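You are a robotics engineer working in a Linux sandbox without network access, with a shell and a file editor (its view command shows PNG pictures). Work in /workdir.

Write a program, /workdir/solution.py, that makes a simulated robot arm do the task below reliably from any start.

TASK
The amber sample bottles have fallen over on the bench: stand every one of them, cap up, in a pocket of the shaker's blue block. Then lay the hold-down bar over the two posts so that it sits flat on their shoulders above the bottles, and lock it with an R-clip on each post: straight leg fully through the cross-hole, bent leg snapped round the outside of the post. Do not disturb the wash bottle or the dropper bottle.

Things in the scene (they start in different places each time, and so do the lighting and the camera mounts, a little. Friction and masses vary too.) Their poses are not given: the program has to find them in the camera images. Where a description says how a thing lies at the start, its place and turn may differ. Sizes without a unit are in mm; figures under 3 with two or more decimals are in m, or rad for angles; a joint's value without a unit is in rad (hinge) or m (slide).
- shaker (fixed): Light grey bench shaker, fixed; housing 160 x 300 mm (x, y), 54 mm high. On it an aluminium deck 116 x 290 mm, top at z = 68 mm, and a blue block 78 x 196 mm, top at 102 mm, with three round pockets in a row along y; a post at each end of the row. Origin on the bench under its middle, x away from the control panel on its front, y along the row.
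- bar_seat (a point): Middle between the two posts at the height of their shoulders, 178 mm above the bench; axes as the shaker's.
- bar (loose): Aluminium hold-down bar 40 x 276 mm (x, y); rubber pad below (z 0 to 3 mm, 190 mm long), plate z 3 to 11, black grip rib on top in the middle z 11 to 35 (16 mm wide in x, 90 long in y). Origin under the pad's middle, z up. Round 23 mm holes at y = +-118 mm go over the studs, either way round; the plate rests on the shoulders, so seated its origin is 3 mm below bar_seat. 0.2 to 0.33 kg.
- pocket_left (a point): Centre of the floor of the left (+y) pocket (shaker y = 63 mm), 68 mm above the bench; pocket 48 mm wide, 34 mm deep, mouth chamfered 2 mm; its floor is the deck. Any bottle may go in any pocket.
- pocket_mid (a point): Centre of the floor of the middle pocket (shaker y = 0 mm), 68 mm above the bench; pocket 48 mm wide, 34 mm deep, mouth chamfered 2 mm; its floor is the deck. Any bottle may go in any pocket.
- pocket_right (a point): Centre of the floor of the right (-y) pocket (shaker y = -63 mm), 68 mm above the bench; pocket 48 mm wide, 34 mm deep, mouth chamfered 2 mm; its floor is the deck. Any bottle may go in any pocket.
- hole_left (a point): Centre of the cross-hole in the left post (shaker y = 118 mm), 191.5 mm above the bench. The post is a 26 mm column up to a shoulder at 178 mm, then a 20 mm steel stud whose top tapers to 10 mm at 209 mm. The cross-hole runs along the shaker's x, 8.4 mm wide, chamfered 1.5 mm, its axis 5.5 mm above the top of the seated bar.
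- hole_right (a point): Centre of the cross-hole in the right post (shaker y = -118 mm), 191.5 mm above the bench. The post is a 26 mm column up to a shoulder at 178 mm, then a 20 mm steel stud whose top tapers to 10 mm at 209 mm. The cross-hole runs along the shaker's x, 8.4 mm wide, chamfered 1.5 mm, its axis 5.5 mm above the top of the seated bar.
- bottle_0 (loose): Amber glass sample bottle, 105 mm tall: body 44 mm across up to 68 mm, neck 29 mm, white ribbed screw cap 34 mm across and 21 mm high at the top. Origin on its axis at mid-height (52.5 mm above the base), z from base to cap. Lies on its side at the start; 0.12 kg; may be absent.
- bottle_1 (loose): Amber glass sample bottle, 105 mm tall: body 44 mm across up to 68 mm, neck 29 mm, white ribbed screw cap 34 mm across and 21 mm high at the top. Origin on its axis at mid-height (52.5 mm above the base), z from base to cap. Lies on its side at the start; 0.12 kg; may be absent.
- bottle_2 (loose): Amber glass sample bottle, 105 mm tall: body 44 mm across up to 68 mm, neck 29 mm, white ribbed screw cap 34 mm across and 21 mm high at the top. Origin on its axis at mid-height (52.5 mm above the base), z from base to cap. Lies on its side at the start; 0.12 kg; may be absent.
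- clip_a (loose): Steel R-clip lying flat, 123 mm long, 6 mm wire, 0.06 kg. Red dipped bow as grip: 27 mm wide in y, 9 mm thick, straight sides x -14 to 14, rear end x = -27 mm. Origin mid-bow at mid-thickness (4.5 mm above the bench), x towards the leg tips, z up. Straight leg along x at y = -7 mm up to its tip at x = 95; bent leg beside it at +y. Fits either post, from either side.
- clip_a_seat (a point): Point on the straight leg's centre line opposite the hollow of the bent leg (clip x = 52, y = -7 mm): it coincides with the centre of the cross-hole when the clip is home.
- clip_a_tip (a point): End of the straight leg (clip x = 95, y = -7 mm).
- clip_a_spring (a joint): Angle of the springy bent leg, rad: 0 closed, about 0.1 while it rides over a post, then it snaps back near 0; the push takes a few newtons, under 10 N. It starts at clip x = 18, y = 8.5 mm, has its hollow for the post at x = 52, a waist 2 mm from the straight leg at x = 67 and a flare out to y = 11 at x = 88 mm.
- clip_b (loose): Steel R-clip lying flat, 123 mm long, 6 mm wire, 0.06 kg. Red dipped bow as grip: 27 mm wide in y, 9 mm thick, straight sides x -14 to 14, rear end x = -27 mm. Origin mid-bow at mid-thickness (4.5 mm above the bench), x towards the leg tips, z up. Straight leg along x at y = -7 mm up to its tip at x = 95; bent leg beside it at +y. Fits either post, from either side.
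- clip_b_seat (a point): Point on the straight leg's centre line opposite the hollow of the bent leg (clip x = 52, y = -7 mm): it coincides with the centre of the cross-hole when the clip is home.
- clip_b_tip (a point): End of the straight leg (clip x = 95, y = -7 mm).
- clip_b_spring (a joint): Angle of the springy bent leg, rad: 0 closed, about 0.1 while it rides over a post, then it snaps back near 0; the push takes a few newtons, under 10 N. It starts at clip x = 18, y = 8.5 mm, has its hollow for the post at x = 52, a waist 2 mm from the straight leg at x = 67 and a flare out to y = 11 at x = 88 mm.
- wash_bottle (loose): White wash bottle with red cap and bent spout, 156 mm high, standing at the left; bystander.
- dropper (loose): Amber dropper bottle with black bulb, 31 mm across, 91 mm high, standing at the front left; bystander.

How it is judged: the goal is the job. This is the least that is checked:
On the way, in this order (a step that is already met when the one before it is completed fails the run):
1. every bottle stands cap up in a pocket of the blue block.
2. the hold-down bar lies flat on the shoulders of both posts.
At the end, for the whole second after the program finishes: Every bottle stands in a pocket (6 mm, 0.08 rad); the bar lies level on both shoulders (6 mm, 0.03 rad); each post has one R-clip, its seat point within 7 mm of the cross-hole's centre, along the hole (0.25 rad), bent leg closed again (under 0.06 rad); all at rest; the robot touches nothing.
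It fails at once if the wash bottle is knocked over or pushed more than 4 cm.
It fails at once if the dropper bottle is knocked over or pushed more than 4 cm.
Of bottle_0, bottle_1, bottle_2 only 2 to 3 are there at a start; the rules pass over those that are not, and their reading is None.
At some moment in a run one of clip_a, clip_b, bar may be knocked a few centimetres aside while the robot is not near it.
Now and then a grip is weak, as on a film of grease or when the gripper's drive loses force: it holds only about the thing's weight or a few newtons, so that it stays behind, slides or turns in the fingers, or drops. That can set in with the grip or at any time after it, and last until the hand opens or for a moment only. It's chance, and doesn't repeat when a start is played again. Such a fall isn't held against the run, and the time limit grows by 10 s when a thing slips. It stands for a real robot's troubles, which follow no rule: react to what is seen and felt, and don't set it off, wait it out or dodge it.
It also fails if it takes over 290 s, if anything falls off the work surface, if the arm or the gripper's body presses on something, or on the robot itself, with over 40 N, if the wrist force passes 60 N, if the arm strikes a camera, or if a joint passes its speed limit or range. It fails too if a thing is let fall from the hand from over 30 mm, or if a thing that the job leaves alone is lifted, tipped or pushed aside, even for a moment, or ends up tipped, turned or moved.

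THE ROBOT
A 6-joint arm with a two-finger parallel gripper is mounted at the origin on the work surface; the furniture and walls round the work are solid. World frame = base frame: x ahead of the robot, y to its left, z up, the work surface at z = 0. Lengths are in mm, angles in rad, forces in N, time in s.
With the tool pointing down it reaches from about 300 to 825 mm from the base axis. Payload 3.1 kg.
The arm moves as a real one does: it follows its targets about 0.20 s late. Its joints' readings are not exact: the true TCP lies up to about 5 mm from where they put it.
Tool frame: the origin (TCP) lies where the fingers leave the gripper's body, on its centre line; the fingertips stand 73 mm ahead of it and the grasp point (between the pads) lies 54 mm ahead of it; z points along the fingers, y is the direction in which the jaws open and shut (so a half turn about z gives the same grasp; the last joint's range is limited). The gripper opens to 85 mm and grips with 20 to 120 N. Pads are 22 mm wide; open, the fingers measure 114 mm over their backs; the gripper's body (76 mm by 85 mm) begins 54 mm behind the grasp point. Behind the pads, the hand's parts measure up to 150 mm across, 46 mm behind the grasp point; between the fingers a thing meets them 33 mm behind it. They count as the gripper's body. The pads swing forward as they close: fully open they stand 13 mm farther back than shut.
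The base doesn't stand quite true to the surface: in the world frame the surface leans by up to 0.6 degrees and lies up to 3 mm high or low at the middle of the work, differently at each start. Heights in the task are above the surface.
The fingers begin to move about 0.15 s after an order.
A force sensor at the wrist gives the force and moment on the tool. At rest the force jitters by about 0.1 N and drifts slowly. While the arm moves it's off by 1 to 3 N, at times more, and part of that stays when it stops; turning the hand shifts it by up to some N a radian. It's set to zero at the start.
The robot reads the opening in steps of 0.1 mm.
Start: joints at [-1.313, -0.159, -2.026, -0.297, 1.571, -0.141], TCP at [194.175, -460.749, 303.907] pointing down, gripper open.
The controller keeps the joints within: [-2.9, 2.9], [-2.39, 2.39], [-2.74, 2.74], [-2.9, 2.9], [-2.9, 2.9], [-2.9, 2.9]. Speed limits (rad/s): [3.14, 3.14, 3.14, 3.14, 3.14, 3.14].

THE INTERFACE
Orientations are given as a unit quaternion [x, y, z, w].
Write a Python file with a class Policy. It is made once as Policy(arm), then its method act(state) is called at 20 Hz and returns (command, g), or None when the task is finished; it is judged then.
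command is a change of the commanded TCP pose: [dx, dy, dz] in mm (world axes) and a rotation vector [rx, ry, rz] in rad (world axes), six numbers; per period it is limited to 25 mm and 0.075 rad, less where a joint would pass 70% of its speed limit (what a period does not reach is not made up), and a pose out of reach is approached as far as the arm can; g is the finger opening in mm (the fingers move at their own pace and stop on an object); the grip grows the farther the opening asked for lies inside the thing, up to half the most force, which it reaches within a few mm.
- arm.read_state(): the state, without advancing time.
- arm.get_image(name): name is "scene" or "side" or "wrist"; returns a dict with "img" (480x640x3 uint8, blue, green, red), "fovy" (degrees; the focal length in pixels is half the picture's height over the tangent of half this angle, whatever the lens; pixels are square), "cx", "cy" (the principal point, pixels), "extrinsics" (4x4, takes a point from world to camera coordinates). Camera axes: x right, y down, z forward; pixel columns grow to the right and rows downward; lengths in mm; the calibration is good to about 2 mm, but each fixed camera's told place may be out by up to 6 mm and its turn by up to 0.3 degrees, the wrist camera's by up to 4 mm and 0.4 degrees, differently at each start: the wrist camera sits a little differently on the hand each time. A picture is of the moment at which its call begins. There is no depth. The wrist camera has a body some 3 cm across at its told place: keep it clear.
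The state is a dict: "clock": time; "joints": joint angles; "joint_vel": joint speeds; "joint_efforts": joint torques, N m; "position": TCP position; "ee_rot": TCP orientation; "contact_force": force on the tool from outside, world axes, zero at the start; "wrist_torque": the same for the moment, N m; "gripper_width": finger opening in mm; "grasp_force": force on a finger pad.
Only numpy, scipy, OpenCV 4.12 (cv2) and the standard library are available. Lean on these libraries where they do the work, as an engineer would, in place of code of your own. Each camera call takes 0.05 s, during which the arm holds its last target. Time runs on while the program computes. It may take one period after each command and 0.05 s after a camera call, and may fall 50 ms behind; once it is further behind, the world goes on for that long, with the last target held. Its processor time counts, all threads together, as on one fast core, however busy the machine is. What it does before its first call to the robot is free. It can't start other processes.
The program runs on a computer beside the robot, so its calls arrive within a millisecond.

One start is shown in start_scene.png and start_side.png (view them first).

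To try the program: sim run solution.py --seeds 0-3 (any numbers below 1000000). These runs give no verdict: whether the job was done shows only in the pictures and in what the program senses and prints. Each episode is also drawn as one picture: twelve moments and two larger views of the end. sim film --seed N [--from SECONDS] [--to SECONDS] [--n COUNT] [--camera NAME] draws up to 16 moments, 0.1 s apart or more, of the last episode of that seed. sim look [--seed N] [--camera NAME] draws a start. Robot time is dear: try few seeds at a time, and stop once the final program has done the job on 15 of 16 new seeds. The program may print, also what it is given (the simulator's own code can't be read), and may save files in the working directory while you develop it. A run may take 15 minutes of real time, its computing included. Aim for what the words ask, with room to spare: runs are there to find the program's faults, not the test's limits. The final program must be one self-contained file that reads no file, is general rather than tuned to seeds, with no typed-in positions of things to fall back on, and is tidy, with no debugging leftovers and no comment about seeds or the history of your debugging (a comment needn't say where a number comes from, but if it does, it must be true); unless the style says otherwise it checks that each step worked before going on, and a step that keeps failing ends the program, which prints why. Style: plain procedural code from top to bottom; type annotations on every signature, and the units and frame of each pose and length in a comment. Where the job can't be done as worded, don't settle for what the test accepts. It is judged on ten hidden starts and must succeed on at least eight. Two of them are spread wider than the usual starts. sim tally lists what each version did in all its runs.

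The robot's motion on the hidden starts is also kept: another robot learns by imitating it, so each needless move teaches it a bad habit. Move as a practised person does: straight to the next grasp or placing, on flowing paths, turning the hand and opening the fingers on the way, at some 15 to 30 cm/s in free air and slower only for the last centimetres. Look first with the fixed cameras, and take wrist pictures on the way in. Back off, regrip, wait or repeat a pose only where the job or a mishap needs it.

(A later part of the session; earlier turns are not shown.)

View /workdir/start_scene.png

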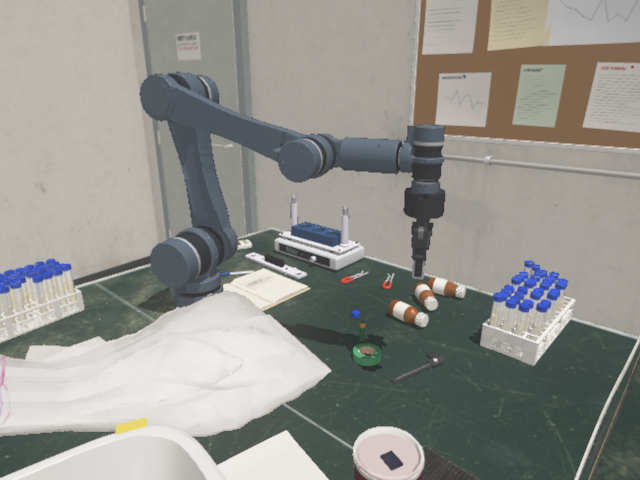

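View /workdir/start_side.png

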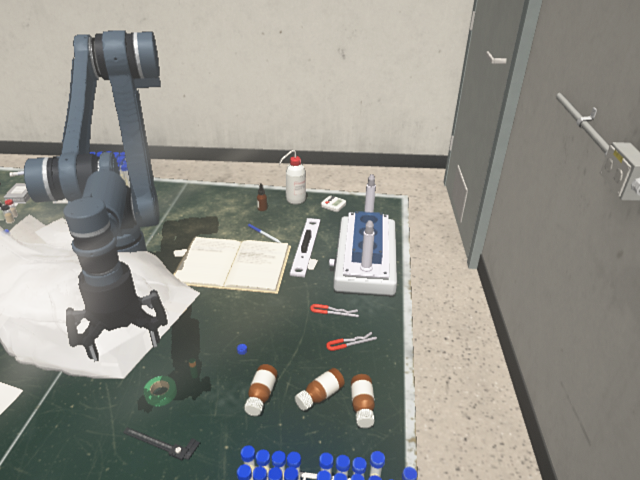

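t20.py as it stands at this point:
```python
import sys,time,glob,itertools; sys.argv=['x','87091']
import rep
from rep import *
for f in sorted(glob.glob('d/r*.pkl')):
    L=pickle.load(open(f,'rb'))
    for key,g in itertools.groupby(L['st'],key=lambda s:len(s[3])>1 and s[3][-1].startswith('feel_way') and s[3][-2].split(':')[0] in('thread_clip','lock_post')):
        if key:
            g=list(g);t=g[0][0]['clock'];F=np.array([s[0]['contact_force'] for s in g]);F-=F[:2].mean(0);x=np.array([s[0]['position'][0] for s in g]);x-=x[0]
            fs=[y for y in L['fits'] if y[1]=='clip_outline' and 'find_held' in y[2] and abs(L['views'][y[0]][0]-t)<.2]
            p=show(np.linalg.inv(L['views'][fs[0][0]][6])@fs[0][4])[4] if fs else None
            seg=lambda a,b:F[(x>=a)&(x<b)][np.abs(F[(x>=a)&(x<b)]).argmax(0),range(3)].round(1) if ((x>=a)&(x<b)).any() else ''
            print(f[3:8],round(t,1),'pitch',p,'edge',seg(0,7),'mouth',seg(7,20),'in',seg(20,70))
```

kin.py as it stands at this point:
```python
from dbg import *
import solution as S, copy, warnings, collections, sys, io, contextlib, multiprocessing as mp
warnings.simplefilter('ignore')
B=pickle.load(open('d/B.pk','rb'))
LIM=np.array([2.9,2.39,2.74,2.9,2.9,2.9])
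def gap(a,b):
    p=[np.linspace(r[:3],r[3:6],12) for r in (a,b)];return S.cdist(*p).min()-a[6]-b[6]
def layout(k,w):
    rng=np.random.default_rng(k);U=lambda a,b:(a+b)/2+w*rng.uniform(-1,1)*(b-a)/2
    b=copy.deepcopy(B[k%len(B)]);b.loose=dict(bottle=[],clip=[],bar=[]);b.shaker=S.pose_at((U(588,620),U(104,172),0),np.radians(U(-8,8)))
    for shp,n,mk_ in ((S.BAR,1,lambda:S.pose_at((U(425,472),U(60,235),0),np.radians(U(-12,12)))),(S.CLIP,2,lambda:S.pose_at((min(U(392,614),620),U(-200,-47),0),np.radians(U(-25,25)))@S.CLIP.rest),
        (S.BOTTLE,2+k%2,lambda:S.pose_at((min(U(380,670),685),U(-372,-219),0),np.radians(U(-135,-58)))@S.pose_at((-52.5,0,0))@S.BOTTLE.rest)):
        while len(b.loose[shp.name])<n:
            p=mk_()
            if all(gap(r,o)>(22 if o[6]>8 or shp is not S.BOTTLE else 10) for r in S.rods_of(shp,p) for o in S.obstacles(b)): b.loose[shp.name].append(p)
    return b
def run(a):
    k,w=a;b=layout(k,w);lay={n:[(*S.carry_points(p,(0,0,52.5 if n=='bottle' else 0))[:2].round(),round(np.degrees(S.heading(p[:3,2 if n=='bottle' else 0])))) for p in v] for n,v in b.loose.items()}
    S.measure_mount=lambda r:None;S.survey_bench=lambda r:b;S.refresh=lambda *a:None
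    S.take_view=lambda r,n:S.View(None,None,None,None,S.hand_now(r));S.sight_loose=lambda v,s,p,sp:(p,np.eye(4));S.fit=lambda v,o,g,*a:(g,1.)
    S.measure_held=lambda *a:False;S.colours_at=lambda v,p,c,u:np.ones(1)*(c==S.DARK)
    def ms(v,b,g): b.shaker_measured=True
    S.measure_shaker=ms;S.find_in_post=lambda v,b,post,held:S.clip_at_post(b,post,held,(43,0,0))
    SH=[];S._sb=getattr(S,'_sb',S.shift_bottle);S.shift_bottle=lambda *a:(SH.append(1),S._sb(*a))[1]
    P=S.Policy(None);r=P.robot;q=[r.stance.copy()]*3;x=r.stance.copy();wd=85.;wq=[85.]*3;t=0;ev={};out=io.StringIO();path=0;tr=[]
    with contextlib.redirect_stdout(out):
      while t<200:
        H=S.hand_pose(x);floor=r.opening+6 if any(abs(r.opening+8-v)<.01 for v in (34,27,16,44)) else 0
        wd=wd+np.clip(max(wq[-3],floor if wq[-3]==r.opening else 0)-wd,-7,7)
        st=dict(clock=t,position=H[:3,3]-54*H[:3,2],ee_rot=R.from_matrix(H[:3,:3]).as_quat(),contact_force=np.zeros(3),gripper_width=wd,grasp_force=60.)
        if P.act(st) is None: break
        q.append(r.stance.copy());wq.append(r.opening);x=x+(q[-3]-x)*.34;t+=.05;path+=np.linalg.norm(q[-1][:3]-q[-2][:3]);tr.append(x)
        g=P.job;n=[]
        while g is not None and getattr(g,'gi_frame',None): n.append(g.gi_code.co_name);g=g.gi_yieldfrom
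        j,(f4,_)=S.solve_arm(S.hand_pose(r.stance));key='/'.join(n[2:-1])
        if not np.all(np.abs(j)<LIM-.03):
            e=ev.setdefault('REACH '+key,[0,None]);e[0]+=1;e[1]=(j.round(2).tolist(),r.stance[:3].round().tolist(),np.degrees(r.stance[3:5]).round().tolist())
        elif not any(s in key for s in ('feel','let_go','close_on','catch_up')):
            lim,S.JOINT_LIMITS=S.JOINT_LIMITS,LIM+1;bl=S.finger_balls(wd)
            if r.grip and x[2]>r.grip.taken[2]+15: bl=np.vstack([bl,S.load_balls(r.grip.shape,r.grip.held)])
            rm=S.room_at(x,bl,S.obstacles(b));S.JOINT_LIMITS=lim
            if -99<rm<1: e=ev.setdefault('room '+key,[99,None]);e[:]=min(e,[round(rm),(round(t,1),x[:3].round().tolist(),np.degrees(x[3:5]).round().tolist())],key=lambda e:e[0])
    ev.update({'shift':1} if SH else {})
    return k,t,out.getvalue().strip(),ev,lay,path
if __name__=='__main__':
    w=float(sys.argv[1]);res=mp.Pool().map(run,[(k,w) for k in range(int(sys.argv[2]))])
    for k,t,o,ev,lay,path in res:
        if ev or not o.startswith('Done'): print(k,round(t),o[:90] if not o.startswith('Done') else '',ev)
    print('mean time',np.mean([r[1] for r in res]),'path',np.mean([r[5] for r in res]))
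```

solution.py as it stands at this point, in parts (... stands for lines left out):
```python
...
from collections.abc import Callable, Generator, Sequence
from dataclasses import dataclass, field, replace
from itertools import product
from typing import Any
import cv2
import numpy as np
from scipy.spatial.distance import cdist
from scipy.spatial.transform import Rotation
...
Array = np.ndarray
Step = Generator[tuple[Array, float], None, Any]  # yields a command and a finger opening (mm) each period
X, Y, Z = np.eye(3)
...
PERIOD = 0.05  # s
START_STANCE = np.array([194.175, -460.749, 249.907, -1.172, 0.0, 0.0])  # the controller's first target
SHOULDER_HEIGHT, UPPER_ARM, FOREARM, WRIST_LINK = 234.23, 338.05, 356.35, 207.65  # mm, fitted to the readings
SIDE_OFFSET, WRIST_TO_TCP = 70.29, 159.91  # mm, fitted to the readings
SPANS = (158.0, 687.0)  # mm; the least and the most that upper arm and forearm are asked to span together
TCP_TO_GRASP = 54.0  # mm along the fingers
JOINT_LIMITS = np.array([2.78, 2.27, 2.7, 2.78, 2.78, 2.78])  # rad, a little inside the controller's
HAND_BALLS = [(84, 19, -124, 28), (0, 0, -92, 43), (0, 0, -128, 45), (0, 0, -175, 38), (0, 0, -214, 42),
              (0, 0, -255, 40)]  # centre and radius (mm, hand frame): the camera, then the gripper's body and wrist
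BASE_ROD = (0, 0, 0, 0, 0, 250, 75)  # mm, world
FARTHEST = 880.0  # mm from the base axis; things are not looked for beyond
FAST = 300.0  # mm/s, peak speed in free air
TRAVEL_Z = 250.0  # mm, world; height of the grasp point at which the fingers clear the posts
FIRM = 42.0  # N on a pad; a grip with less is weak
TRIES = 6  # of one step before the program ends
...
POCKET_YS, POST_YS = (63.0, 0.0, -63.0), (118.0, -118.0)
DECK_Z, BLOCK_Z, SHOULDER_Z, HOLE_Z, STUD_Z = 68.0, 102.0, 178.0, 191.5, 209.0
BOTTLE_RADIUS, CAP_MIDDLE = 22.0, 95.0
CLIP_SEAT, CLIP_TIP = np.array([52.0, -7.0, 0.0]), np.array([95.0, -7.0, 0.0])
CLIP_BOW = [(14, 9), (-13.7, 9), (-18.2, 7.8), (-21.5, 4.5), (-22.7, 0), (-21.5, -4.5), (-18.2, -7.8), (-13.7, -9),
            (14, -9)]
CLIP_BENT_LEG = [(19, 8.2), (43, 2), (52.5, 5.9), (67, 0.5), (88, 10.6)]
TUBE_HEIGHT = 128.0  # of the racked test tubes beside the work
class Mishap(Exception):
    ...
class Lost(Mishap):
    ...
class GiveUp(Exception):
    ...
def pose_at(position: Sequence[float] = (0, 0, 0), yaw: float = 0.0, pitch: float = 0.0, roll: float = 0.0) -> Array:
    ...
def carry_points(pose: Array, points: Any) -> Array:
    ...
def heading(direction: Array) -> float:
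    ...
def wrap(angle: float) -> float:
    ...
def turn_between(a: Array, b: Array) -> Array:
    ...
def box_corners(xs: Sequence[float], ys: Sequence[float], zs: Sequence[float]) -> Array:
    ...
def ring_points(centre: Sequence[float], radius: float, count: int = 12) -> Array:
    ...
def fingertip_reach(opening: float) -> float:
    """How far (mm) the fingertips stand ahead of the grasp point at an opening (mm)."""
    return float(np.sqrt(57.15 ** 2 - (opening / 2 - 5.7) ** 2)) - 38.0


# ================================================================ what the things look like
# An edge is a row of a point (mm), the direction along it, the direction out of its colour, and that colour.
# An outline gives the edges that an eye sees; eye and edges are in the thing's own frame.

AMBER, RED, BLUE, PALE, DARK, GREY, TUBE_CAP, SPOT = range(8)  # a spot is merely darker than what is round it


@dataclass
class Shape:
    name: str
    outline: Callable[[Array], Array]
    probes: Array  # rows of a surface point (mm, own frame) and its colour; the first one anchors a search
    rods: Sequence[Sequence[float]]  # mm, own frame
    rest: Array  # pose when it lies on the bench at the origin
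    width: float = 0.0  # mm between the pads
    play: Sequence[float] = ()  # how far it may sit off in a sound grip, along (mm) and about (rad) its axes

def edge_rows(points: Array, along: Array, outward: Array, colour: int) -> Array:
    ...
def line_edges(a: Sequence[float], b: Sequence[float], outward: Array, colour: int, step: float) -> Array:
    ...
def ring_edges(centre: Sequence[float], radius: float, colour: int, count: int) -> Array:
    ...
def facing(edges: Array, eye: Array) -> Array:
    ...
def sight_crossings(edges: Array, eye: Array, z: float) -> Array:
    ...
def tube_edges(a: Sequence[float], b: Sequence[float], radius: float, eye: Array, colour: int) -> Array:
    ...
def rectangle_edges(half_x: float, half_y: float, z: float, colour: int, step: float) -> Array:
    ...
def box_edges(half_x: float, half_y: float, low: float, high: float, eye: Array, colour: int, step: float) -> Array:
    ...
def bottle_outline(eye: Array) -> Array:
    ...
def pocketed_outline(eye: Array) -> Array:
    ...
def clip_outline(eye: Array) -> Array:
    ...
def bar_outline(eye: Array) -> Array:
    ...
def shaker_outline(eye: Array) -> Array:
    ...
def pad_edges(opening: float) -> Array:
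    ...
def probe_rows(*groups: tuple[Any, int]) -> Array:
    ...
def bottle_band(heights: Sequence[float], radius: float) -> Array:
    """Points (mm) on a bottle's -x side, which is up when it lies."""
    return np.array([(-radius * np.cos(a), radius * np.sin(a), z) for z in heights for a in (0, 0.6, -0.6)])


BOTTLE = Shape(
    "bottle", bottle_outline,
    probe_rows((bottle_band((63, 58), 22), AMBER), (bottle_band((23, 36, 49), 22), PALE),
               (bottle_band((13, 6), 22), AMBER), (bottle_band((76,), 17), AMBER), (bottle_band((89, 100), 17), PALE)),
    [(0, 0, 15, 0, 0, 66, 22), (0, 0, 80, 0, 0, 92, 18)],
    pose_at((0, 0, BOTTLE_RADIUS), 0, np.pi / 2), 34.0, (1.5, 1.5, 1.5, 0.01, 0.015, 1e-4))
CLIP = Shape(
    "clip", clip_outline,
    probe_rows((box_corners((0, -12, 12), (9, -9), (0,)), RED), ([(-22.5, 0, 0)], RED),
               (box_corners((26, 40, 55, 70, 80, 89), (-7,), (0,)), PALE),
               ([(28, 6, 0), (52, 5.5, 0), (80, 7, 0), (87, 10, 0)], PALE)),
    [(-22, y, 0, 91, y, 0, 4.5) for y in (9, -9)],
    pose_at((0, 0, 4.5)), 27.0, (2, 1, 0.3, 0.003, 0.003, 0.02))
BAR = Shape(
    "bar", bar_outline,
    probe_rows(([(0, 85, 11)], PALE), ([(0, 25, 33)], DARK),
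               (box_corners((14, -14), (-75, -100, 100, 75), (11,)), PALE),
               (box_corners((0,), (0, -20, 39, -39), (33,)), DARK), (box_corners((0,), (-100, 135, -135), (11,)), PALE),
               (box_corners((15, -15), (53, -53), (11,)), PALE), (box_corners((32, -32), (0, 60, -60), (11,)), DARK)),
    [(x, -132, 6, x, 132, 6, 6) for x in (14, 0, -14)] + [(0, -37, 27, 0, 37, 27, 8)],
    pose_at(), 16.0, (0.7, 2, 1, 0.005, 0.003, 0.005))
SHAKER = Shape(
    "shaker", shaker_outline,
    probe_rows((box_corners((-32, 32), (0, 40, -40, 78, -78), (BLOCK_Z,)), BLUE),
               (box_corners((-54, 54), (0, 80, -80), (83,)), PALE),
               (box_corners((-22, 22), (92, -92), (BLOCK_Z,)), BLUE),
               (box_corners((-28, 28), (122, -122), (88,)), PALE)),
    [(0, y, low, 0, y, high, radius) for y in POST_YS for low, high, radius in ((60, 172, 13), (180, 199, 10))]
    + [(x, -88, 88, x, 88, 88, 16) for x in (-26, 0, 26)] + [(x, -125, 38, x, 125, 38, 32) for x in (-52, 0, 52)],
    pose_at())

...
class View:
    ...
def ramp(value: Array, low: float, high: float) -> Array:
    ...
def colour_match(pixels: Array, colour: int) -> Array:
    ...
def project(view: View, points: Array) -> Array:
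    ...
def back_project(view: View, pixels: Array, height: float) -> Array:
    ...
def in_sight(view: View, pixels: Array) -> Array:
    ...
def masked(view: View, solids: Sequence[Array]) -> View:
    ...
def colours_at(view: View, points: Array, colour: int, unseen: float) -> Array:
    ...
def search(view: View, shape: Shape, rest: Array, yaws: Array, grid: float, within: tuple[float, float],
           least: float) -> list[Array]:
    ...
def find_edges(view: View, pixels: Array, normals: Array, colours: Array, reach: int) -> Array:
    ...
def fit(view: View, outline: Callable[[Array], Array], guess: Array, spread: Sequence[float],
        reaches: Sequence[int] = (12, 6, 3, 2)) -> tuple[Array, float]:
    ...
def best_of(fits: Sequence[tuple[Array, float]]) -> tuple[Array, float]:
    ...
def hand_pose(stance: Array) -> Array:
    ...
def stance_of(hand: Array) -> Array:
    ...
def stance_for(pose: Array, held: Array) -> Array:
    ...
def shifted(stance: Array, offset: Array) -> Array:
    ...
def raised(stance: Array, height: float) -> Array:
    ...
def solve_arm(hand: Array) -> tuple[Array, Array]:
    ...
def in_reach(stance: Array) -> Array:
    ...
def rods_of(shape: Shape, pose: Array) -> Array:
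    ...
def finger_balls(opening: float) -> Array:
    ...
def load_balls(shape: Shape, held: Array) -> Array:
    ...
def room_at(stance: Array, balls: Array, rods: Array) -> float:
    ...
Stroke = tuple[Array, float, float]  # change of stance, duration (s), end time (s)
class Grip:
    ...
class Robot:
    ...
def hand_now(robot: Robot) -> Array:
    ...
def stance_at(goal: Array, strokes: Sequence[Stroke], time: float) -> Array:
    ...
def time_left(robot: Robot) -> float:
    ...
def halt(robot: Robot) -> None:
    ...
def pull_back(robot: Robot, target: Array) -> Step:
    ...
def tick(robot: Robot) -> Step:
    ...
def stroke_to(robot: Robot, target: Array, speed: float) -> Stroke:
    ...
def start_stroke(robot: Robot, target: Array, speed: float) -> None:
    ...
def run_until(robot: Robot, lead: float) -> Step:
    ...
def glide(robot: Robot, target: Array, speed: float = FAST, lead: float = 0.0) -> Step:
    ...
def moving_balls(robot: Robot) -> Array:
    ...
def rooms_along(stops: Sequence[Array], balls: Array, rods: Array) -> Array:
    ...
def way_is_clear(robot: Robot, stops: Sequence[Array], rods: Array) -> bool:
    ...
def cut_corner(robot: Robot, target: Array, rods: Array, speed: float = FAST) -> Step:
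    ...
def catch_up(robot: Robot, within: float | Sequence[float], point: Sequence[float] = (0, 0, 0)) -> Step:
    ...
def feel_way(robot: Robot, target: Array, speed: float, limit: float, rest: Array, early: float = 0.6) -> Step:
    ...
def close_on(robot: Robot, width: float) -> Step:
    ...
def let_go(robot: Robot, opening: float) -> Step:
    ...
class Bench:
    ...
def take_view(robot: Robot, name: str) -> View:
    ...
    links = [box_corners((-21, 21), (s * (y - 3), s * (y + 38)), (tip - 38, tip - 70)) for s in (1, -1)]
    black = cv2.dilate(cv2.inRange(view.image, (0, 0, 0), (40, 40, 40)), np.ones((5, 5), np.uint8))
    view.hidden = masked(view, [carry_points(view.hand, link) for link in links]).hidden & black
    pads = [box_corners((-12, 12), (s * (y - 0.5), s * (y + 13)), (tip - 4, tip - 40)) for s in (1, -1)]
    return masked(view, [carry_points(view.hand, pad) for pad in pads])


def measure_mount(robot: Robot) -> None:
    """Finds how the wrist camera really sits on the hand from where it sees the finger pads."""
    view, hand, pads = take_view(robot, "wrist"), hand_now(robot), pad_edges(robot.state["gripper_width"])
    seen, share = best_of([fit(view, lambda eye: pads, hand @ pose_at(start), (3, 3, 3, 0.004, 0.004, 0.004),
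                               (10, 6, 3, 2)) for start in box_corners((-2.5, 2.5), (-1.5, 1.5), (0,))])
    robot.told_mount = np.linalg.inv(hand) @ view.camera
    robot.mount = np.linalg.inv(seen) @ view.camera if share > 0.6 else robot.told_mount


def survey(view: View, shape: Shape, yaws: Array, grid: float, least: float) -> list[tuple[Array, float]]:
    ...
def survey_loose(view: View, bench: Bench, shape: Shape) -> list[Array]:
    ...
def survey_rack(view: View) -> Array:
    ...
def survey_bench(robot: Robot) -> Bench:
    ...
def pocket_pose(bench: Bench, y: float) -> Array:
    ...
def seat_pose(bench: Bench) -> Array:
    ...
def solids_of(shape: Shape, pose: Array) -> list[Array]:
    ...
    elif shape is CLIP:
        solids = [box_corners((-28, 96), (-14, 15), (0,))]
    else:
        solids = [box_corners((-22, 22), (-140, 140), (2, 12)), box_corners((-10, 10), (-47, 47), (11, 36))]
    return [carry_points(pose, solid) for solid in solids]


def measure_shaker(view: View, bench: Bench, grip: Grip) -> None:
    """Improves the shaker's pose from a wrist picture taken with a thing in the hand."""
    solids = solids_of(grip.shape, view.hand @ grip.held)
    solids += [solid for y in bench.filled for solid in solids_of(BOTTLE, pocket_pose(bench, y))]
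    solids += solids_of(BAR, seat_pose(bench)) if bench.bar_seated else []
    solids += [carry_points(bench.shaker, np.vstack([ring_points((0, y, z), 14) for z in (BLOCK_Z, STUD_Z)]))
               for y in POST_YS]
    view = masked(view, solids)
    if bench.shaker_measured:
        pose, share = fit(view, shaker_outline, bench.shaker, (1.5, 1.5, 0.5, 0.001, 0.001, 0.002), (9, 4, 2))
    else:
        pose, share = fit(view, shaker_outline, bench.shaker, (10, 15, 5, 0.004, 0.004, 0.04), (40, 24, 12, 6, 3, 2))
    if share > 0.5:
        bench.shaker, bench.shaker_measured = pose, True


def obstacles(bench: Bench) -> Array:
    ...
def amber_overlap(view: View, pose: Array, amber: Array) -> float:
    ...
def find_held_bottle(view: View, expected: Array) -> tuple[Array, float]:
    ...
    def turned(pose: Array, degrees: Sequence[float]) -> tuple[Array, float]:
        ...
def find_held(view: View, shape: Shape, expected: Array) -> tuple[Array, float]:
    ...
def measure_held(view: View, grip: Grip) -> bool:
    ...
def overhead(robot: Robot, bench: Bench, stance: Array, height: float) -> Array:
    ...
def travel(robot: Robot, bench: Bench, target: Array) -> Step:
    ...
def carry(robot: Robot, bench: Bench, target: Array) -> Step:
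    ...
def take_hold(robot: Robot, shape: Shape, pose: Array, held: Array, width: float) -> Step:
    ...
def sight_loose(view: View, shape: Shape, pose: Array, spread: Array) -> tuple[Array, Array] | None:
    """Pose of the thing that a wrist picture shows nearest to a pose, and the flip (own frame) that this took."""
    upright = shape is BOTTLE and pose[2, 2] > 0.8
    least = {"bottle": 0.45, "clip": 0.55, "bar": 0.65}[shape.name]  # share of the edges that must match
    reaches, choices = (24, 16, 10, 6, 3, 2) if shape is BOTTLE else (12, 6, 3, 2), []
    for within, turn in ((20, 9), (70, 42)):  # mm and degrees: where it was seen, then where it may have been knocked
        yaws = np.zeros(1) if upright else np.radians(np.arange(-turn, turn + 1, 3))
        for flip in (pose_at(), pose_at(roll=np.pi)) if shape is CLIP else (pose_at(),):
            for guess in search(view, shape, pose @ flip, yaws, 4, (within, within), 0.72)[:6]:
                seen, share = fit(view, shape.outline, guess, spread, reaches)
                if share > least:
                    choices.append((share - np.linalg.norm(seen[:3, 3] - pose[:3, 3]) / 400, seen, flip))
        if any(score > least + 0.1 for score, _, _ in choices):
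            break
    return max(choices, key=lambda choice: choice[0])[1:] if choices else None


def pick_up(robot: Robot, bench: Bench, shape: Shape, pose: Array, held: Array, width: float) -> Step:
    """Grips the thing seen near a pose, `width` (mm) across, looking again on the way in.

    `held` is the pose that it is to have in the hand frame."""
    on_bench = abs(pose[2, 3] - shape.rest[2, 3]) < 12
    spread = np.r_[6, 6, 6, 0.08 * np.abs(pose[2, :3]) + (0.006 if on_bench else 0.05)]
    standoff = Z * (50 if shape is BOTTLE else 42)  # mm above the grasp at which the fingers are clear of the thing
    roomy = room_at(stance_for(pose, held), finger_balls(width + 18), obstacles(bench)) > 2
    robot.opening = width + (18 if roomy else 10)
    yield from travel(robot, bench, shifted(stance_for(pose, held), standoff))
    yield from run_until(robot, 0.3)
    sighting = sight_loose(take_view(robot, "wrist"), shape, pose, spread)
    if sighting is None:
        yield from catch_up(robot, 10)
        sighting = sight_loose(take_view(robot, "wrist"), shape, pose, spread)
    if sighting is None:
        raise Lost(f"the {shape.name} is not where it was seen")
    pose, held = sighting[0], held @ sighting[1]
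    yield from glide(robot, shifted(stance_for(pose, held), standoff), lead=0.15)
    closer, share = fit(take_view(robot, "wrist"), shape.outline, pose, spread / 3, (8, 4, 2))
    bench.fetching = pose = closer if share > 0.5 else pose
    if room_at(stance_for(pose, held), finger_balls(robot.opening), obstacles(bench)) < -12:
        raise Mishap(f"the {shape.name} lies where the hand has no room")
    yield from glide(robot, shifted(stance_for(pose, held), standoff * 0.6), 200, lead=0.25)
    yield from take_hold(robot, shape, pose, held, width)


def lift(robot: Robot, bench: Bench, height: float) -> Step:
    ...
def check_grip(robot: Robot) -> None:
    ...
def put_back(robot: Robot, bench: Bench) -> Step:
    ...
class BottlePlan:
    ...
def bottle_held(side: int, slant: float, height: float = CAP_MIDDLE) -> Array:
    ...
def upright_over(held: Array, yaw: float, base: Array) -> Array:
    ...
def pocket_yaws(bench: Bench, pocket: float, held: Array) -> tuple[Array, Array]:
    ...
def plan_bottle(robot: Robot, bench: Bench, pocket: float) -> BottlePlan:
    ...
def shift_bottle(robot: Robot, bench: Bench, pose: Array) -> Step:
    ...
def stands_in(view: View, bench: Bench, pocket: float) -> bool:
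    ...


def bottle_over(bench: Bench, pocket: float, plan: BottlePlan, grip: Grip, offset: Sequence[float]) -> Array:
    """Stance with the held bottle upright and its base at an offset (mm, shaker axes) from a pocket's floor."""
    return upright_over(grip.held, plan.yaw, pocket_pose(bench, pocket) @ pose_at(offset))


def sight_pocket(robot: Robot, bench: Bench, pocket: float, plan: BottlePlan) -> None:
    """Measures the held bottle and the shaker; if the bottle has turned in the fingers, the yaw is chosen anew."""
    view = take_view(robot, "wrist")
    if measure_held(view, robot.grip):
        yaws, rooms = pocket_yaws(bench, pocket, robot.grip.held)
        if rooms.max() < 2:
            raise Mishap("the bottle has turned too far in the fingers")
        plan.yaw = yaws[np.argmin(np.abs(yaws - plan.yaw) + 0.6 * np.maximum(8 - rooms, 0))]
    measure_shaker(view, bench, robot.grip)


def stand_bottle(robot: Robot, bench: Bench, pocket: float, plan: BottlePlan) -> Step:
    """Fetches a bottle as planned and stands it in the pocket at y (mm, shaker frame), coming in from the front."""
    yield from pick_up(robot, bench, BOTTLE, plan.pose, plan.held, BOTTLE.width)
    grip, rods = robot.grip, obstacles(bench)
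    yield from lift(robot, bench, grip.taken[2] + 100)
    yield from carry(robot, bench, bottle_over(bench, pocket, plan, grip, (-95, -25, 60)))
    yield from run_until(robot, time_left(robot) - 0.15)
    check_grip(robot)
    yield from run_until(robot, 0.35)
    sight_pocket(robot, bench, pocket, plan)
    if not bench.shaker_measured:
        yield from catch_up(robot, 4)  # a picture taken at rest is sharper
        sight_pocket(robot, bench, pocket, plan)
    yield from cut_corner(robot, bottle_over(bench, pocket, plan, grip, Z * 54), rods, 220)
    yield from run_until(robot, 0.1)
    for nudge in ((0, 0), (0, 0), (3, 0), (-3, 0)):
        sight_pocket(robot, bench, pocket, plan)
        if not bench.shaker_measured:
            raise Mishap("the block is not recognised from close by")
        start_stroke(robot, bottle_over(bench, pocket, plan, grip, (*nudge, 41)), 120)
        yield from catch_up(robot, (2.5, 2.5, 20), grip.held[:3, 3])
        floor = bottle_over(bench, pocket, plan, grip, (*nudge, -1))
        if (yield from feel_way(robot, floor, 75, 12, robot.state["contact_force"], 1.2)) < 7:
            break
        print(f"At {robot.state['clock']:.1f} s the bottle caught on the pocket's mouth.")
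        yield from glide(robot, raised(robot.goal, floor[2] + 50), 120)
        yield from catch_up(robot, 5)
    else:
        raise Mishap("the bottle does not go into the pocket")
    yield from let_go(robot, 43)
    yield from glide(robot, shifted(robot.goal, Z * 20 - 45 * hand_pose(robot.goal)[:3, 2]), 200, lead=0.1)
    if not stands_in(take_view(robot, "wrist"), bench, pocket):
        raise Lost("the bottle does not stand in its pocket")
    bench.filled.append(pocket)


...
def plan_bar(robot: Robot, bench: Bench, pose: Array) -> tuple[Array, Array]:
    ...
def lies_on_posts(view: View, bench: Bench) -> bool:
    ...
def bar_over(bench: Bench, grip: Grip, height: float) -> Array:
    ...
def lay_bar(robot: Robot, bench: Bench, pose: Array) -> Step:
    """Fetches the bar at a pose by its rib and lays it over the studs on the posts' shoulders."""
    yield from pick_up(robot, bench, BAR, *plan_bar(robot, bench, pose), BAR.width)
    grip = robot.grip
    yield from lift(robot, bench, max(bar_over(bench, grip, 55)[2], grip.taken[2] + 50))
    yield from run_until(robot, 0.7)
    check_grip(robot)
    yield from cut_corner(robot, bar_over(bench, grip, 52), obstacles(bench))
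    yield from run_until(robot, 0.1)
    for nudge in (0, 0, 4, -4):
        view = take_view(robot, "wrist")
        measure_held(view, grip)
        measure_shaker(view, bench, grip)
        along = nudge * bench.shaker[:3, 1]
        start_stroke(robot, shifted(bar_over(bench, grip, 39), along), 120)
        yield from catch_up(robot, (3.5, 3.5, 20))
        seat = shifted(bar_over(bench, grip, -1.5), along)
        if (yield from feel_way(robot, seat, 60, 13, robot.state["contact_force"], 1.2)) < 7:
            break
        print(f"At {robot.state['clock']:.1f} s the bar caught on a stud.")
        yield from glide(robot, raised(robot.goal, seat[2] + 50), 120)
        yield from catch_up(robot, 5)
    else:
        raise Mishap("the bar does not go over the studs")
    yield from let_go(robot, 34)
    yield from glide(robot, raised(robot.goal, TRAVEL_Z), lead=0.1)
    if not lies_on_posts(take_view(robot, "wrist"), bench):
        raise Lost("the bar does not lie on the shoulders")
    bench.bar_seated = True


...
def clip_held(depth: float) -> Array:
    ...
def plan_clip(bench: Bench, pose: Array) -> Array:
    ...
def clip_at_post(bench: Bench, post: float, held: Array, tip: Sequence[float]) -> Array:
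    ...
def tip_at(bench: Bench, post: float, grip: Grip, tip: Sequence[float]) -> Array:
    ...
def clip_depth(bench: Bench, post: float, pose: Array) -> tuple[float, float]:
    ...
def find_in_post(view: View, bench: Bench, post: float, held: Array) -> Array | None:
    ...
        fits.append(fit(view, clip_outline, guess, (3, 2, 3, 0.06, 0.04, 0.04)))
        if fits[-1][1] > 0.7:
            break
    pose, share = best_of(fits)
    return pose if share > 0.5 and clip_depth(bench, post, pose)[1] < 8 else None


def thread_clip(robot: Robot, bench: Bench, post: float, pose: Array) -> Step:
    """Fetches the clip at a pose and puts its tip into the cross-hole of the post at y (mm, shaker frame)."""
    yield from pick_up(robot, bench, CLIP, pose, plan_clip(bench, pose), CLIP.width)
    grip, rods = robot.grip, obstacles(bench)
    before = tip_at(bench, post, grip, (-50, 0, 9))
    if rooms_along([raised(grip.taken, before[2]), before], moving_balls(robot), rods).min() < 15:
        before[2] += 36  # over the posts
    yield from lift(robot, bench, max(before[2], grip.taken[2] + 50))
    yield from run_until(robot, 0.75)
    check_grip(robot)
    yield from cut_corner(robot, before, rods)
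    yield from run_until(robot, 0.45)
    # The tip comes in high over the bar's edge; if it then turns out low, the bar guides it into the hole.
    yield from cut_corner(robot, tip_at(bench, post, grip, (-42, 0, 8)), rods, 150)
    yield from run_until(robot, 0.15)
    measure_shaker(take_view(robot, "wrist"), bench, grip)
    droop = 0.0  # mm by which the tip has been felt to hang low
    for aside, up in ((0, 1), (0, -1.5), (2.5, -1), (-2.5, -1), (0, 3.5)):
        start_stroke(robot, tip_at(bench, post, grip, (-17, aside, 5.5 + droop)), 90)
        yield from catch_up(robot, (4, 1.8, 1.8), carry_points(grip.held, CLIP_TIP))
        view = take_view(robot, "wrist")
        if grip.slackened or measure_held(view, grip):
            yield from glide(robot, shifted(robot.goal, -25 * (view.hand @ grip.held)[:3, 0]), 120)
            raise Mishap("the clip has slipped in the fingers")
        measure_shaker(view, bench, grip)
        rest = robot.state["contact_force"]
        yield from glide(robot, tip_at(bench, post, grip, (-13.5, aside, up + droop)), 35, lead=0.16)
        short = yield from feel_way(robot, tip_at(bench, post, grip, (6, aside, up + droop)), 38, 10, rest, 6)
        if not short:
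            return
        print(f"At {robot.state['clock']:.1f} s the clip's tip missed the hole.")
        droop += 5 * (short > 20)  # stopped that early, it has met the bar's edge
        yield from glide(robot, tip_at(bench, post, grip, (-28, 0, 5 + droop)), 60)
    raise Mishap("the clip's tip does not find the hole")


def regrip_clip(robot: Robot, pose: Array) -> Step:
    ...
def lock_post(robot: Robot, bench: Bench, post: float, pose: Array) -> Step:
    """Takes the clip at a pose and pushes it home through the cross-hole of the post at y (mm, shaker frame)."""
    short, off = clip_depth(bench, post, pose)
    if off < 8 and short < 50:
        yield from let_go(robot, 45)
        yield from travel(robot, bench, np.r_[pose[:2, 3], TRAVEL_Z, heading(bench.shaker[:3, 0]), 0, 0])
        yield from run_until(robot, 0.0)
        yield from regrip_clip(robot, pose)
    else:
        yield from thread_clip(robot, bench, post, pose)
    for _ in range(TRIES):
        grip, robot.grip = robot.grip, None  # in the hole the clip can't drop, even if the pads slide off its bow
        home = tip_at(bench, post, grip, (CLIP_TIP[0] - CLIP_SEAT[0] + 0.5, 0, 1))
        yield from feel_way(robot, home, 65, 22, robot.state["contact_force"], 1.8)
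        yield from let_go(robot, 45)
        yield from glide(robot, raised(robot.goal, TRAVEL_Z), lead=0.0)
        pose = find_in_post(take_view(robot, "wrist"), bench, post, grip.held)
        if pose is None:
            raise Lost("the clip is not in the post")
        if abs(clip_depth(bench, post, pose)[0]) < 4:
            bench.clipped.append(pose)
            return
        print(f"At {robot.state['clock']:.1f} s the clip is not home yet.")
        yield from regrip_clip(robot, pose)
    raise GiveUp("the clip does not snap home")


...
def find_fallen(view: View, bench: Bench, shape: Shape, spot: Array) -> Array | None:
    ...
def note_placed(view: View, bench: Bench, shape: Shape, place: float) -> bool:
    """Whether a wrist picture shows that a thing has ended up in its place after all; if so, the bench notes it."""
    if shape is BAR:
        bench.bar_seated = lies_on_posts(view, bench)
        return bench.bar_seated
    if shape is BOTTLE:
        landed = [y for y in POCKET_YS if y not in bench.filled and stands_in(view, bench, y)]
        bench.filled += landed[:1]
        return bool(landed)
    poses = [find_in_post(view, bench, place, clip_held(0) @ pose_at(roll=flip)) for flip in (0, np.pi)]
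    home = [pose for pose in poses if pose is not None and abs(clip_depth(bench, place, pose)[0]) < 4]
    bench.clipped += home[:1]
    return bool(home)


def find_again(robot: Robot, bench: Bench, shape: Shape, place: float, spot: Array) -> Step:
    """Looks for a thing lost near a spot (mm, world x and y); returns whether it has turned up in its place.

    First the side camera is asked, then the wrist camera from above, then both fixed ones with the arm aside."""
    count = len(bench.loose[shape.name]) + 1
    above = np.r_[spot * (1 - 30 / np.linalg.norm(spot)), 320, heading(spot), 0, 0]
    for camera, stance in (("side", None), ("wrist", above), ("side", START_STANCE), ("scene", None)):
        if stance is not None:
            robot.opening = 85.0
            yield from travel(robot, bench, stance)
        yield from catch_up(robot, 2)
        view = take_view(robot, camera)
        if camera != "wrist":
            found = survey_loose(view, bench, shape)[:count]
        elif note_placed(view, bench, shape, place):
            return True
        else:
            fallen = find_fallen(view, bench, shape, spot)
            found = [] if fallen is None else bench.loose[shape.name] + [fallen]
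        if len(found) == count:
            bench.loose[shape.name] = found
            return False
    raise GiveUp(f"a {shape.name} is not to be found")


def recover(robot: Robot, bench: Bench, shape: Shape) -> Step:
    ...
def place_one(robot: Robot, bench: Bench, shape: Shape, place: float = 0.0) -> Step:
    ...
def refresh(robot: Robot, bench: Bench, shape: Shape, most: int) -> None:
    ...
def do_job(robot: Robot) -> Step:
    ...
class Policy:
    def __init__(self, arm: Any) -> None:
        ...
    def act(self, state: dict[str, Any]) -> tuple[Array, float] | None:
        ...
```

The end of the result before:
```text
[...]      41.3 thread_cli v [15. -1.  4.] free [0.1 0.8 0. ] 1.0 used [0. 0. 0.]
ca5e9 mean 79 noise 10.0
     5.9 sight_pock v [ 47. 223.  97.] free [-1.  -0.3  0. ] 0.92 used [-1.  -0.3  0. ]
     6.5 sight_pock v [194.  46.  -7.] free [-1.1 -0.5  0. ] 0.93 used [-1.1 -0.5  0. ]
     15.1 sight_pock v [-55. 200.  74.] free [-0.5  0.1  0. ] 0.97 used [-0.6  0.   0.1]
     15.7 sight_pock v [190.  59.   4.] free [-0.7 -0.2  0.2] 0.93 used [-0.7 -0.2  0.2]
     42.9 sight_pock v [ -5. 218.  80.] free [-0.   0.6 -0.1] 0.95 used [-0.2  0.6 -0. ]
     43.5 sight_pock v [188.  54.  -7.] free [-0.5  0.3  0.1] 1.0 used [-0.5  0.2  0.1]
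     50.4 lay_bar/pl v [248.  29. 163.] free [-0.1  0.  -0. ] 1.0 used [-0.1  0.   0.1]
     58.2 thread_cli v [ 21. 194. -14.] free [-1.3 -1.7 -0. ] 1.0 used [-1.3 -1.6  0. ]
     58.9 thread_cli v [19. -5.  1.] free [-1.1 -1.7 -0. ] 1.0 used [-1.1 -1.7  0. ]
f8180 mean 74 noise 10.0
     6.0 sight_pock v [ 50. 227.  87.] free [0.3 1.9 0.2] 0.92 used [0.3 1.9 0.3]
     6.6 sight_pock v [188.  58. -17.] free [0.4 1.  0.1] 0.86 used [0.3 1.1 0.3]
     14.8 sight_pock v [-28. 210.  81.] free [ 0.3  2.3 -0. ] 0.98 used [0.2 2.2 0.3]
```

```bash
cd /workdir && python3 - <<'E'
s=open('solution.py').read()
def rep(a,b):
    global s
    assert s.count(a)==1,(s.count(a),a)
    s=s.replace(a,b)
rep('''    rest: Array  # pose when it lies on the bench at the origin
''','''    rest: Array  # pose when it lies on the bench at the origin
    least: float  # share of its edges that must match in a wrist picture for it to be recognised
    sharp: float  # share from which a picture taken on the move is not too blurred to go by
''')
rep("pose_at((0, 0, BOTTLE_RADIUS), 0, np.pi / 2), 34.0,","pose_at((0, 0, BOTTLE_RADIUS), 0, np.pi / 2), 0.45, 0.66, 34.0,")
rep("pose_at((0, 0, 4.5)), 27.0,","pose_at((0, 0, 4.5)), 0.55, 0.88, 27.0,")
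rep("    pose_at(), 16.0,","    pose_at(), 0.65, 0.82, 16.0,")
rep("    pose_at())\n","    pose_at(), 0.5, 0.84)\n")
rep('''    least = {"bottle": 0.45, "clip": 0.55, "bar": 0.65}[shape.name]  # share of the edges that must match
''','')
rep("                if share > least:\n","                if share > shape.least:\n")
rep("score > least + 0.1","score > shape.least + 0.1")
rep('''def measure_shaker(view: View, bench: Bench, grip: Grip) -> None:
    """Improves the shaker's pose from a wrist picture taken with a thing in the hand."""''','''def measure_shaker(view: View, bench: Bench, grip: Grip, least: float) -> None:
    """Improves the shaker's pose from a wrist picture with a thing in the hand, if the share `least` of it matches."""''')
rep("(1.5, 1.5, 0.5, 0.001, 0.001, 0.002), (9, 4, 2))","(2, 2, 0.5, 0.001, 0.001, 0.002), (12, 8, 4, 2))")
rep("    if share > 0.5:\n        bench.shaker, bench","    if share > least:\n        bench.shaker, bench")
rep('''def measure_mount(''','''def look(robot: Robot, test: Callable[[View], Any]) -> Step:
    """What a test finds in a wrist picture taken on the move or, if that is nothing, in a sharper one at rest."""
    found = test(take_view(robot, "wrist"))
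    if not found:
        yield from catch_up(robot, 5)
        found = test(take_view(robot, "wrist"))
    return found


def measure_mount(''')
a=s.index('    sighting = sight_loose(take_view');b=s.index('    if sighting is None:\n        raise Lost')
s=s[:a]+'''    sighting = yield from look(robot, lambda view: sight_loose(view, shape, pose, spread))
'''+s[b:]
rep('''    bench.fetching = pose = closer if share > 0.5 else pose
''','''    if share < shape.sharp:
        yield from catch_up(robot, 8)
        closer, share = fit(take_view(robot, "wrist"), shape.outline, pose, spread, (24, 16, 8, 4, 2))
    bench.fetching = pose = closer if share > shape.least else pose
''')
rep('''def sight_pocket(robot: Robot, bench: Bench, pocket: float, plan: BottlePlan) -> None:
    """Measures the held bottle and the shaker; if the bottle has turned in the fingers, the yaw is chosen anew."""
''','''def sight_pocket(robot: Robot, bench: Bench, pocket: float, plan: BottlePlan, least: float | None) -> None:
    """Measures the held bottle, and the shaker too if the share `least` of it that must match is given.

    If the bottle has turned in the fingers, the yaw at the pocket at y (mm, shaker frame) is chosen anew."""
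''')
rep('''    measure_shaker(view, bench, robot.grip)
''','''    if least:
        measure_shaker(view, bench, robot.grip, least)
''')
a=s.index('    sight_pocket(robot, bench, pocket, plan)\n    if not bench.sh');b=s.index('        start_stroke(robot, bottle_over(bench, pocket, plan, grip, (*nudge, 41))')
s=s[:a]+'''    sight_pocket(robot, bench, pocket, plan, None if bench.shaker_measured else SHAKER.sharp)
    if not bench.shaker_measured:
        yield from catch_up(robot, 4)
        sight_pocket(robot, bench, pocket, plan, SHAKER.least)
    if not bench.shaker_measured:
        raise Mishap("the block is not recognised from close by")
    yield from cut_corner(robot, bottle_over(bench, pocket, plan, grip, Z * 50), rods, 220)
    for nudge in ((0, 0), (0, 0), (3, 0), (-3, 0), (0, 3), (0, -3)):
        yield from catch_up(robot, (8, 8, 15))
        sight_pocket(robot, bench, pocket, plan, SHAKER.least)
'''+s[b:]
rep('''floor[2] + 50), 120)
        yield from catch_up(robot, 5)
''','''floor[2] + 50), 120)
''')
rep('''    if not stands_in(take_view(robot, "wrist"), bench, pocket):''','''    if not (yield from look(robot, lambda view: stands_in(view, bench, pocket))):''')
rep('''    yield from cut_corner(robot, bar_over(bench, grip, 52), obstacles(bench))
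    yield from run_until(robot, 0.1)
    for nudge in (0, 0, 4, -4):
        view = take_view(robot, "wrist")
        measure_held(view, grip)
        measure_shaker(view, bench, grip)
''','''    yield from cut_corner(robot, bar_over(bench, grip, 50), obstacles(bench))
    for nudge in (0, 0, 4, -4):
        yield from catch_up(robot, (12, 12, 15))
        view = take_view(robot, "wrist")
        measure_held(view, grip)
        measure_shaker(view, bench, grip, SHAKER.least)
''')
rep('''seat[2] + 50), 120)
        yield from catch_up(robot, 5)
''','''seat[2] + 50), 120)
''')
rep('''    if not lies_on_posts(take_view(robot, "wrist"), bench):''','''    if not (yield from look(robot, lambda view: lies_on_posts(view, bench))):''')
rep('''    measure_shaker(take_view(robot, "wrist"), bench, grip)''','''    measure_shaker(take_view(robot, "wrist"), bench, grip, SHAKER.sharp)''')
rep('''        measure_shaker(view, bench, grip)
        rest =''','''        measure_shaker(view, bench, grip, SHAKER.least)
        rest =''')
rep('''35, lead=0.16)
''','''35, lead=0.16)
        yield from catch_up(robot, (20, 1.8, 20), carry_points(grip.held, CLIP_TIP))
''')
rep('''        pose = find_in_post(take_view(robot, "wrist"), bench, post, grip.held)
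        if pose is None:
            raise Lost("the clip is not in the post")
        if abs(clip_depth(bench, post, pose)[0]) < 4:
            bench.clipped.append(pose)
            return
''','''        if (yield from look(robot, lambda view: note_locked(view, bench, post, grip.held))):
            return
        pose = find_in_post(take_view(robot, "wrist"), bench, post, grip.held)
        if pose is None:
            raise Lost("the clip is not in the post")
''')
rep('''def thread_clip(''','''def note_locked(view: View, bench: Bench, post: float, held: Array) -> bool:
    """Whether a wrist picture shows a clip home in the post at y (mm, shaker frame); if so, the bench notes it.

    `held` is the pose (hand frame) in which it was put there."""
    pose = find_in_post(view, bench, post, held)
    if pose is None or abs(clip_depth(bench, post, pose)[0]) > 4:
        return False
    bench.clipped.append(pose)
    return True


def thread_clip(''')
a=s.index('    poses = [find_in_post(view, bench, place');b=s.index('def find_again')
s=s[:a]+'''    return any(note_locked(view, bench, place, clip_held(0) @ pose_at(roll=flip)) for flip in (0, np.pi))


'''+s[b:]
open('solution.py','w').write(s)
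k=open('kin.py').read().replace('def ms(v,b,g)','def ms(v,b,g,l)');open('kin.py','w').write(k)
E
awk 'length>120{print FILENAME":"NR": "$0}' solution.py; python3 rep.py 46122 s 16.5 19.5 | cut -c1-120 | awk 'NR%2';python3 rep.py 46122 f 11 19.5 | cut -c1-150; python3 t20.py | grep -e 46122 -e aea4d -e 0fe62; OMP_NUM_THREADS=1 python3 kin.py 1.0 16 | cut -c1-300;
```

```text
16.52 [552.6 148.5 223. ] [40.3  5.  -2.5] F [ 6.5 -1.7  0.7] w32.0 g60 stand_bottle:1224 run_until:674
16.67 [577.4 152.8 221.8] [18.6  0.6 -6.8] F [ 5.7 -2.3  0.6] w32.0 g60 stand_bottle:1230 catch_up:722
16.77 [587.3 152.5 220.9] [  9.2   0.3 -13.2] F [ 5.6 -2.5  0.6] w32.0 g60 stand_bottle:1230 catch_up:722
16.87 [593.  151.1 216.6] [ 3.6  1.7 -9.6] F [ 5.4 -2.4  1. ] w32.0 g60 stand_bottle:1230 catch_up:722
16.97 [595.4 149.5 210.7] [ 1.1  3.3 -3.7] F [ 5.4 -2.9  0.6] w32.0 g60 stand_bottle:1230 catch_up:722
17.07 [596.1 151.1 208.2] [ 0.4  1.7 -2.9] F [ 5.5 -1.9  0.8] w32.0 g60 stand_bottle:1232 feel_way:743
17.17 [596.7 151.  207.3] [-0.1  1.8 -6.3] F [ 5.4 -2.   1.1] w32.0 g60 stand_bottle:1232 feel_way:743
17.27 [597.  151.1 205.6] [ -0.4   1.8 -10.8] F [ 5.5 -2.4  1. ] w32.0 g60 stand_bottle:1232 feel_way:743
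17.37 [597.2 151.5 202.2] [ -0.7   1.4 -14.7] F [ 5.7 -2.1  1.4] w32.0 g60 stand_bottle:1232 feel_way:743
17.47 [597.9 151.4 200.9] [ -1.3   1.4 -20.9] F [ 4.6 -0.6  9.8] w32.0 g60 stand_bottle:1232 feel_way:743
17.57 [598.6 153.2 200.4] [-2.  -0.4  1.8] F [ 0.6 -3.2 20.7] w32.0 g61 glide:680 run_until:674
17.67 [598.9 152.9 200.5] [-2.3 -0.1 10. ] F [ 4.7 -1.6 17.5] w32.0 g61 glide:680 run_until:674
17.77 [597.7 153.3 200.8] [-1.2 -0.5 14.2] F [ 5.4 -2.6  5.1] w32.0 g60 glide:680 run_until:674
17.87 [596.9 153.4 203.6] [-0.4 -0.6 11.4] F [ 5.6 -2.2  0.4] w32.0 g60 stand_bottle:1236 catch_up:722
17.97 [596.5 153.3 209.1] [ 0.1 -0.5  5.9] F [ 5.6 -2.   1.1] w32.0 g60 stand_bottle:1236 catch_up:722
18.12 [596.2 153.3 212.5] [-0.5 -0.2 -3.7] F [ 5.5 -2.2  1.2] w32.0 g60 stand_bottle:1232 feel_way:743
18.22 [596.1 153.3 212.9] [ -1.1   0.  -11.3] F [ 5.3 -2.3  1.1] w32.0 g60 stand_bottle:1232 feel_way:743
18.32 [596.6 153.5 213.2] [ -1.6  -0.2 -17.8] F [ 5.2 -2.3  2.2] w32.0 g60 stand_bottle:1232 feel_way:743
18.42 [597.2 153.7 208.7] [ -2.1  -0.4 -20.5] F [ 5.7 -1.9  1.2] w32.0 g60 stand_bottle:1232 feel_way:743
18.52 [596.6 153.5 200.9] [ -1.5  -0.2 -20.2] F [4.7 0.5 1.7] w32.0 g60 stand_bottle:1232 feel_way:743
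18.62 [596.1 153.2 192.3] [ -1.    0.1 -18.4] F [ 5.7 -2.3  1.1] w32.0 g60 stand_bottle:1232 feel_way:743
18.72 [595.7 153.1 184.3] [ -0.6   0.2 -15.5] F [ 5.6 -2.7  0.9] w32.0 g60 stand_bottle:1232 feel_way:743
18.82 [595.5 153.2 177. ] [ -0.4   0.1 -11.1] F [ 5.3 -2.2  0.8] w32.0 g60 stand_bottle:1232 feel_way:743
18.92 [595.3 153.5 171.4] [-0.1 -0.2 -5.7] F [ 5.4 -2.4  0.8] w32.0 g60 stand_bottle:1232 feel_way:743
19.02 [595.1 153.5 167.9] [-0.  -0.2 -2.3] F [ 5.6 -2.   1. ] w32.0 g60 stand_bottle:1232 feel_way:743
19.12 [595.3 153.6 167.3] [-0.2 -0.3 -1.7] F [ 4.6 -2.2  4.3] w32.0 g60 stand_bottle:1232 feel_way:743
19.22 [595.4 153.6 167.3] [-0.3 -0.2 -1.7] F [ 4.4 -1.8  5.6] w32.0 g60 stand_bottle:1232 feel_way:743
19.32 [595.4 153.6 167.3] [-0.3 -0.2 -1.6] F [ 4.2 -1.8  6.9] w32.0 g60 stand_bottle:1232 feel_way:743
19.42 [595.4 153.6 167.3] [-0.3 -0.3 -1.6] F [ 4.  -1.7  7.8] w32.0 g60 stand_bottle:1232 feel_way:743
11.92 v9 bottle sight_loose/pick_up/stand_bott q=0.85 [ 552.  -271.8   19.7  -80.4   90.    -0.3] d [ 2.3 -1.6 -0.   0.  -0.  -0.6]
12.12 v10 bottle pick_up/stand_bottle/place_one q=0.76 [ 552.6 -272.1   20.8  -80.2   90.    -0.2] d [-1.1  0.5  0.3  0.  -0.   0. ]
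13.72 v11 bottle find_held_bottle/find_held_bot q=0.80 [  69.2   -0.2   70.5  180.   -47.8 -180. ] d [-0.6  0.8 -0.2 -0.  -0.3 -0.2]
13.72 v11 bottle OVERLAP held q=0.92 [  69.2   -0.2   70.5  180.   -47.8 -180. ] d [-0.6  0.8 -0.2 -0.  -0.3 -0.2]
15.92 v12 bottle find_held_bottle/find_held_bot q=0.76 [ 69.7  -0.2  70.  180.  -48.2 179.9] d [-0.6  0.  -0.  -0.   0.4 -0.1]
15.92 v12 bottle OVERLAP held q=0.91 [ 69.7  -0.2  70.  180.  -48.2 179.9] d [-0.6  0.  -0.  -0.   0.4 -0.1]
15.92 v12 shaker measure_shaker/sight_pocket/st q=0.96 [600.  149.9  -0.3  -5.9  -0.1   0.1] d [ 0.4 -1.1  0.2 -0.  -0.   0. ]
16.57 v13 bottle find_held_bottle/find_held_bot q=0.73 [ 69.8  -0.3  70.  180.  -48.3 179.8] d [-0.1 -0.  -0.1 -0.   0.1 -0.1]
16.57 v13 bottle OVERLAP held q=0.90 [ 69.8  -0.3  70.  180.  -48.3 179.8] d [-0.1 -0.  -0.1 -0.   0.1 -0.1]
16.57 v13 shaker measure_shaker/sight_pocket/st q=0.89 [600.9 148.9  -0.7  -5.8  -0.1   0.1] d [ 1.  -0.9 -0.5  0.1  0.  -0. ]
18.02 v14 bottle find_held_bottle/find_held_bot q=0.72 [ 69.9  -0.3  70.  180.  -48.3 179.8] d [ 0. -0. -0.  0.  0.  0.]
18.02 v14 bottle OVERLAP held q=0.70 [ 69.9  -0.3  70.  180.  -48.3 179.8] d [ 0. -0. -0.  0.  0.  0.]
18.02 v14 shaker measure_shaker/sight_pocket/st q=0.80 [599.5 149.3  -0.1  -5.9  -0.1   0.1] d [-1.5  0.3  0.6 -0.1 -0.   0. ]
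0fe62 31.4 pitch -1.66 edge [-0.3 -0.4 -0.3] mouth [-0.6 -0.3  1.4] in [-2.6  3.1  2.3]
0fe62 39.0 pitch -2.44 edge [0.6 0.5 0.2] mouth [ 0.5 -0.5 -0.2] in [-2.5  0.7  0.6]
46122 33.3 pitch -1.11 edge [ 0.3 -0.4 -0.7] mouth [ 0.3  0.4 -0.5] in [-2.8 -1.2 -0.7]
46122 41.8 pitch -0.4 edge [ 0.3 -0.2 -0.4] mouth [ 0.3 -0.2 -0.6] in [-2.8  0.5 -0.4]
aea4d 33.9 pitch None edge [-0.3  0.3 -0.3] mouth [-0.4  0.4 -1.3] in [-2.4  3.8 -2.1]
aea4d 41.5 pitch -1.69 edge [-0.3  0.5 -0.7] mouth [-0.2  0.4 -0.5] in [-2.4  1.3 -0.9]
3 47  {'room stand_bottle/glide/run_until': [0, (25.8, [584.0, 123.0, 166.0], [160.0, -57.0])]}
9 54  {'shift': 1}
10 38  {'room lock_post/thread_clip/lift': [-3, (25.3, [545.0, -71.0, 21.0], [-4.0, 0.0])]}
mean time 44.01562499999964 path 6337.1909081511185
```

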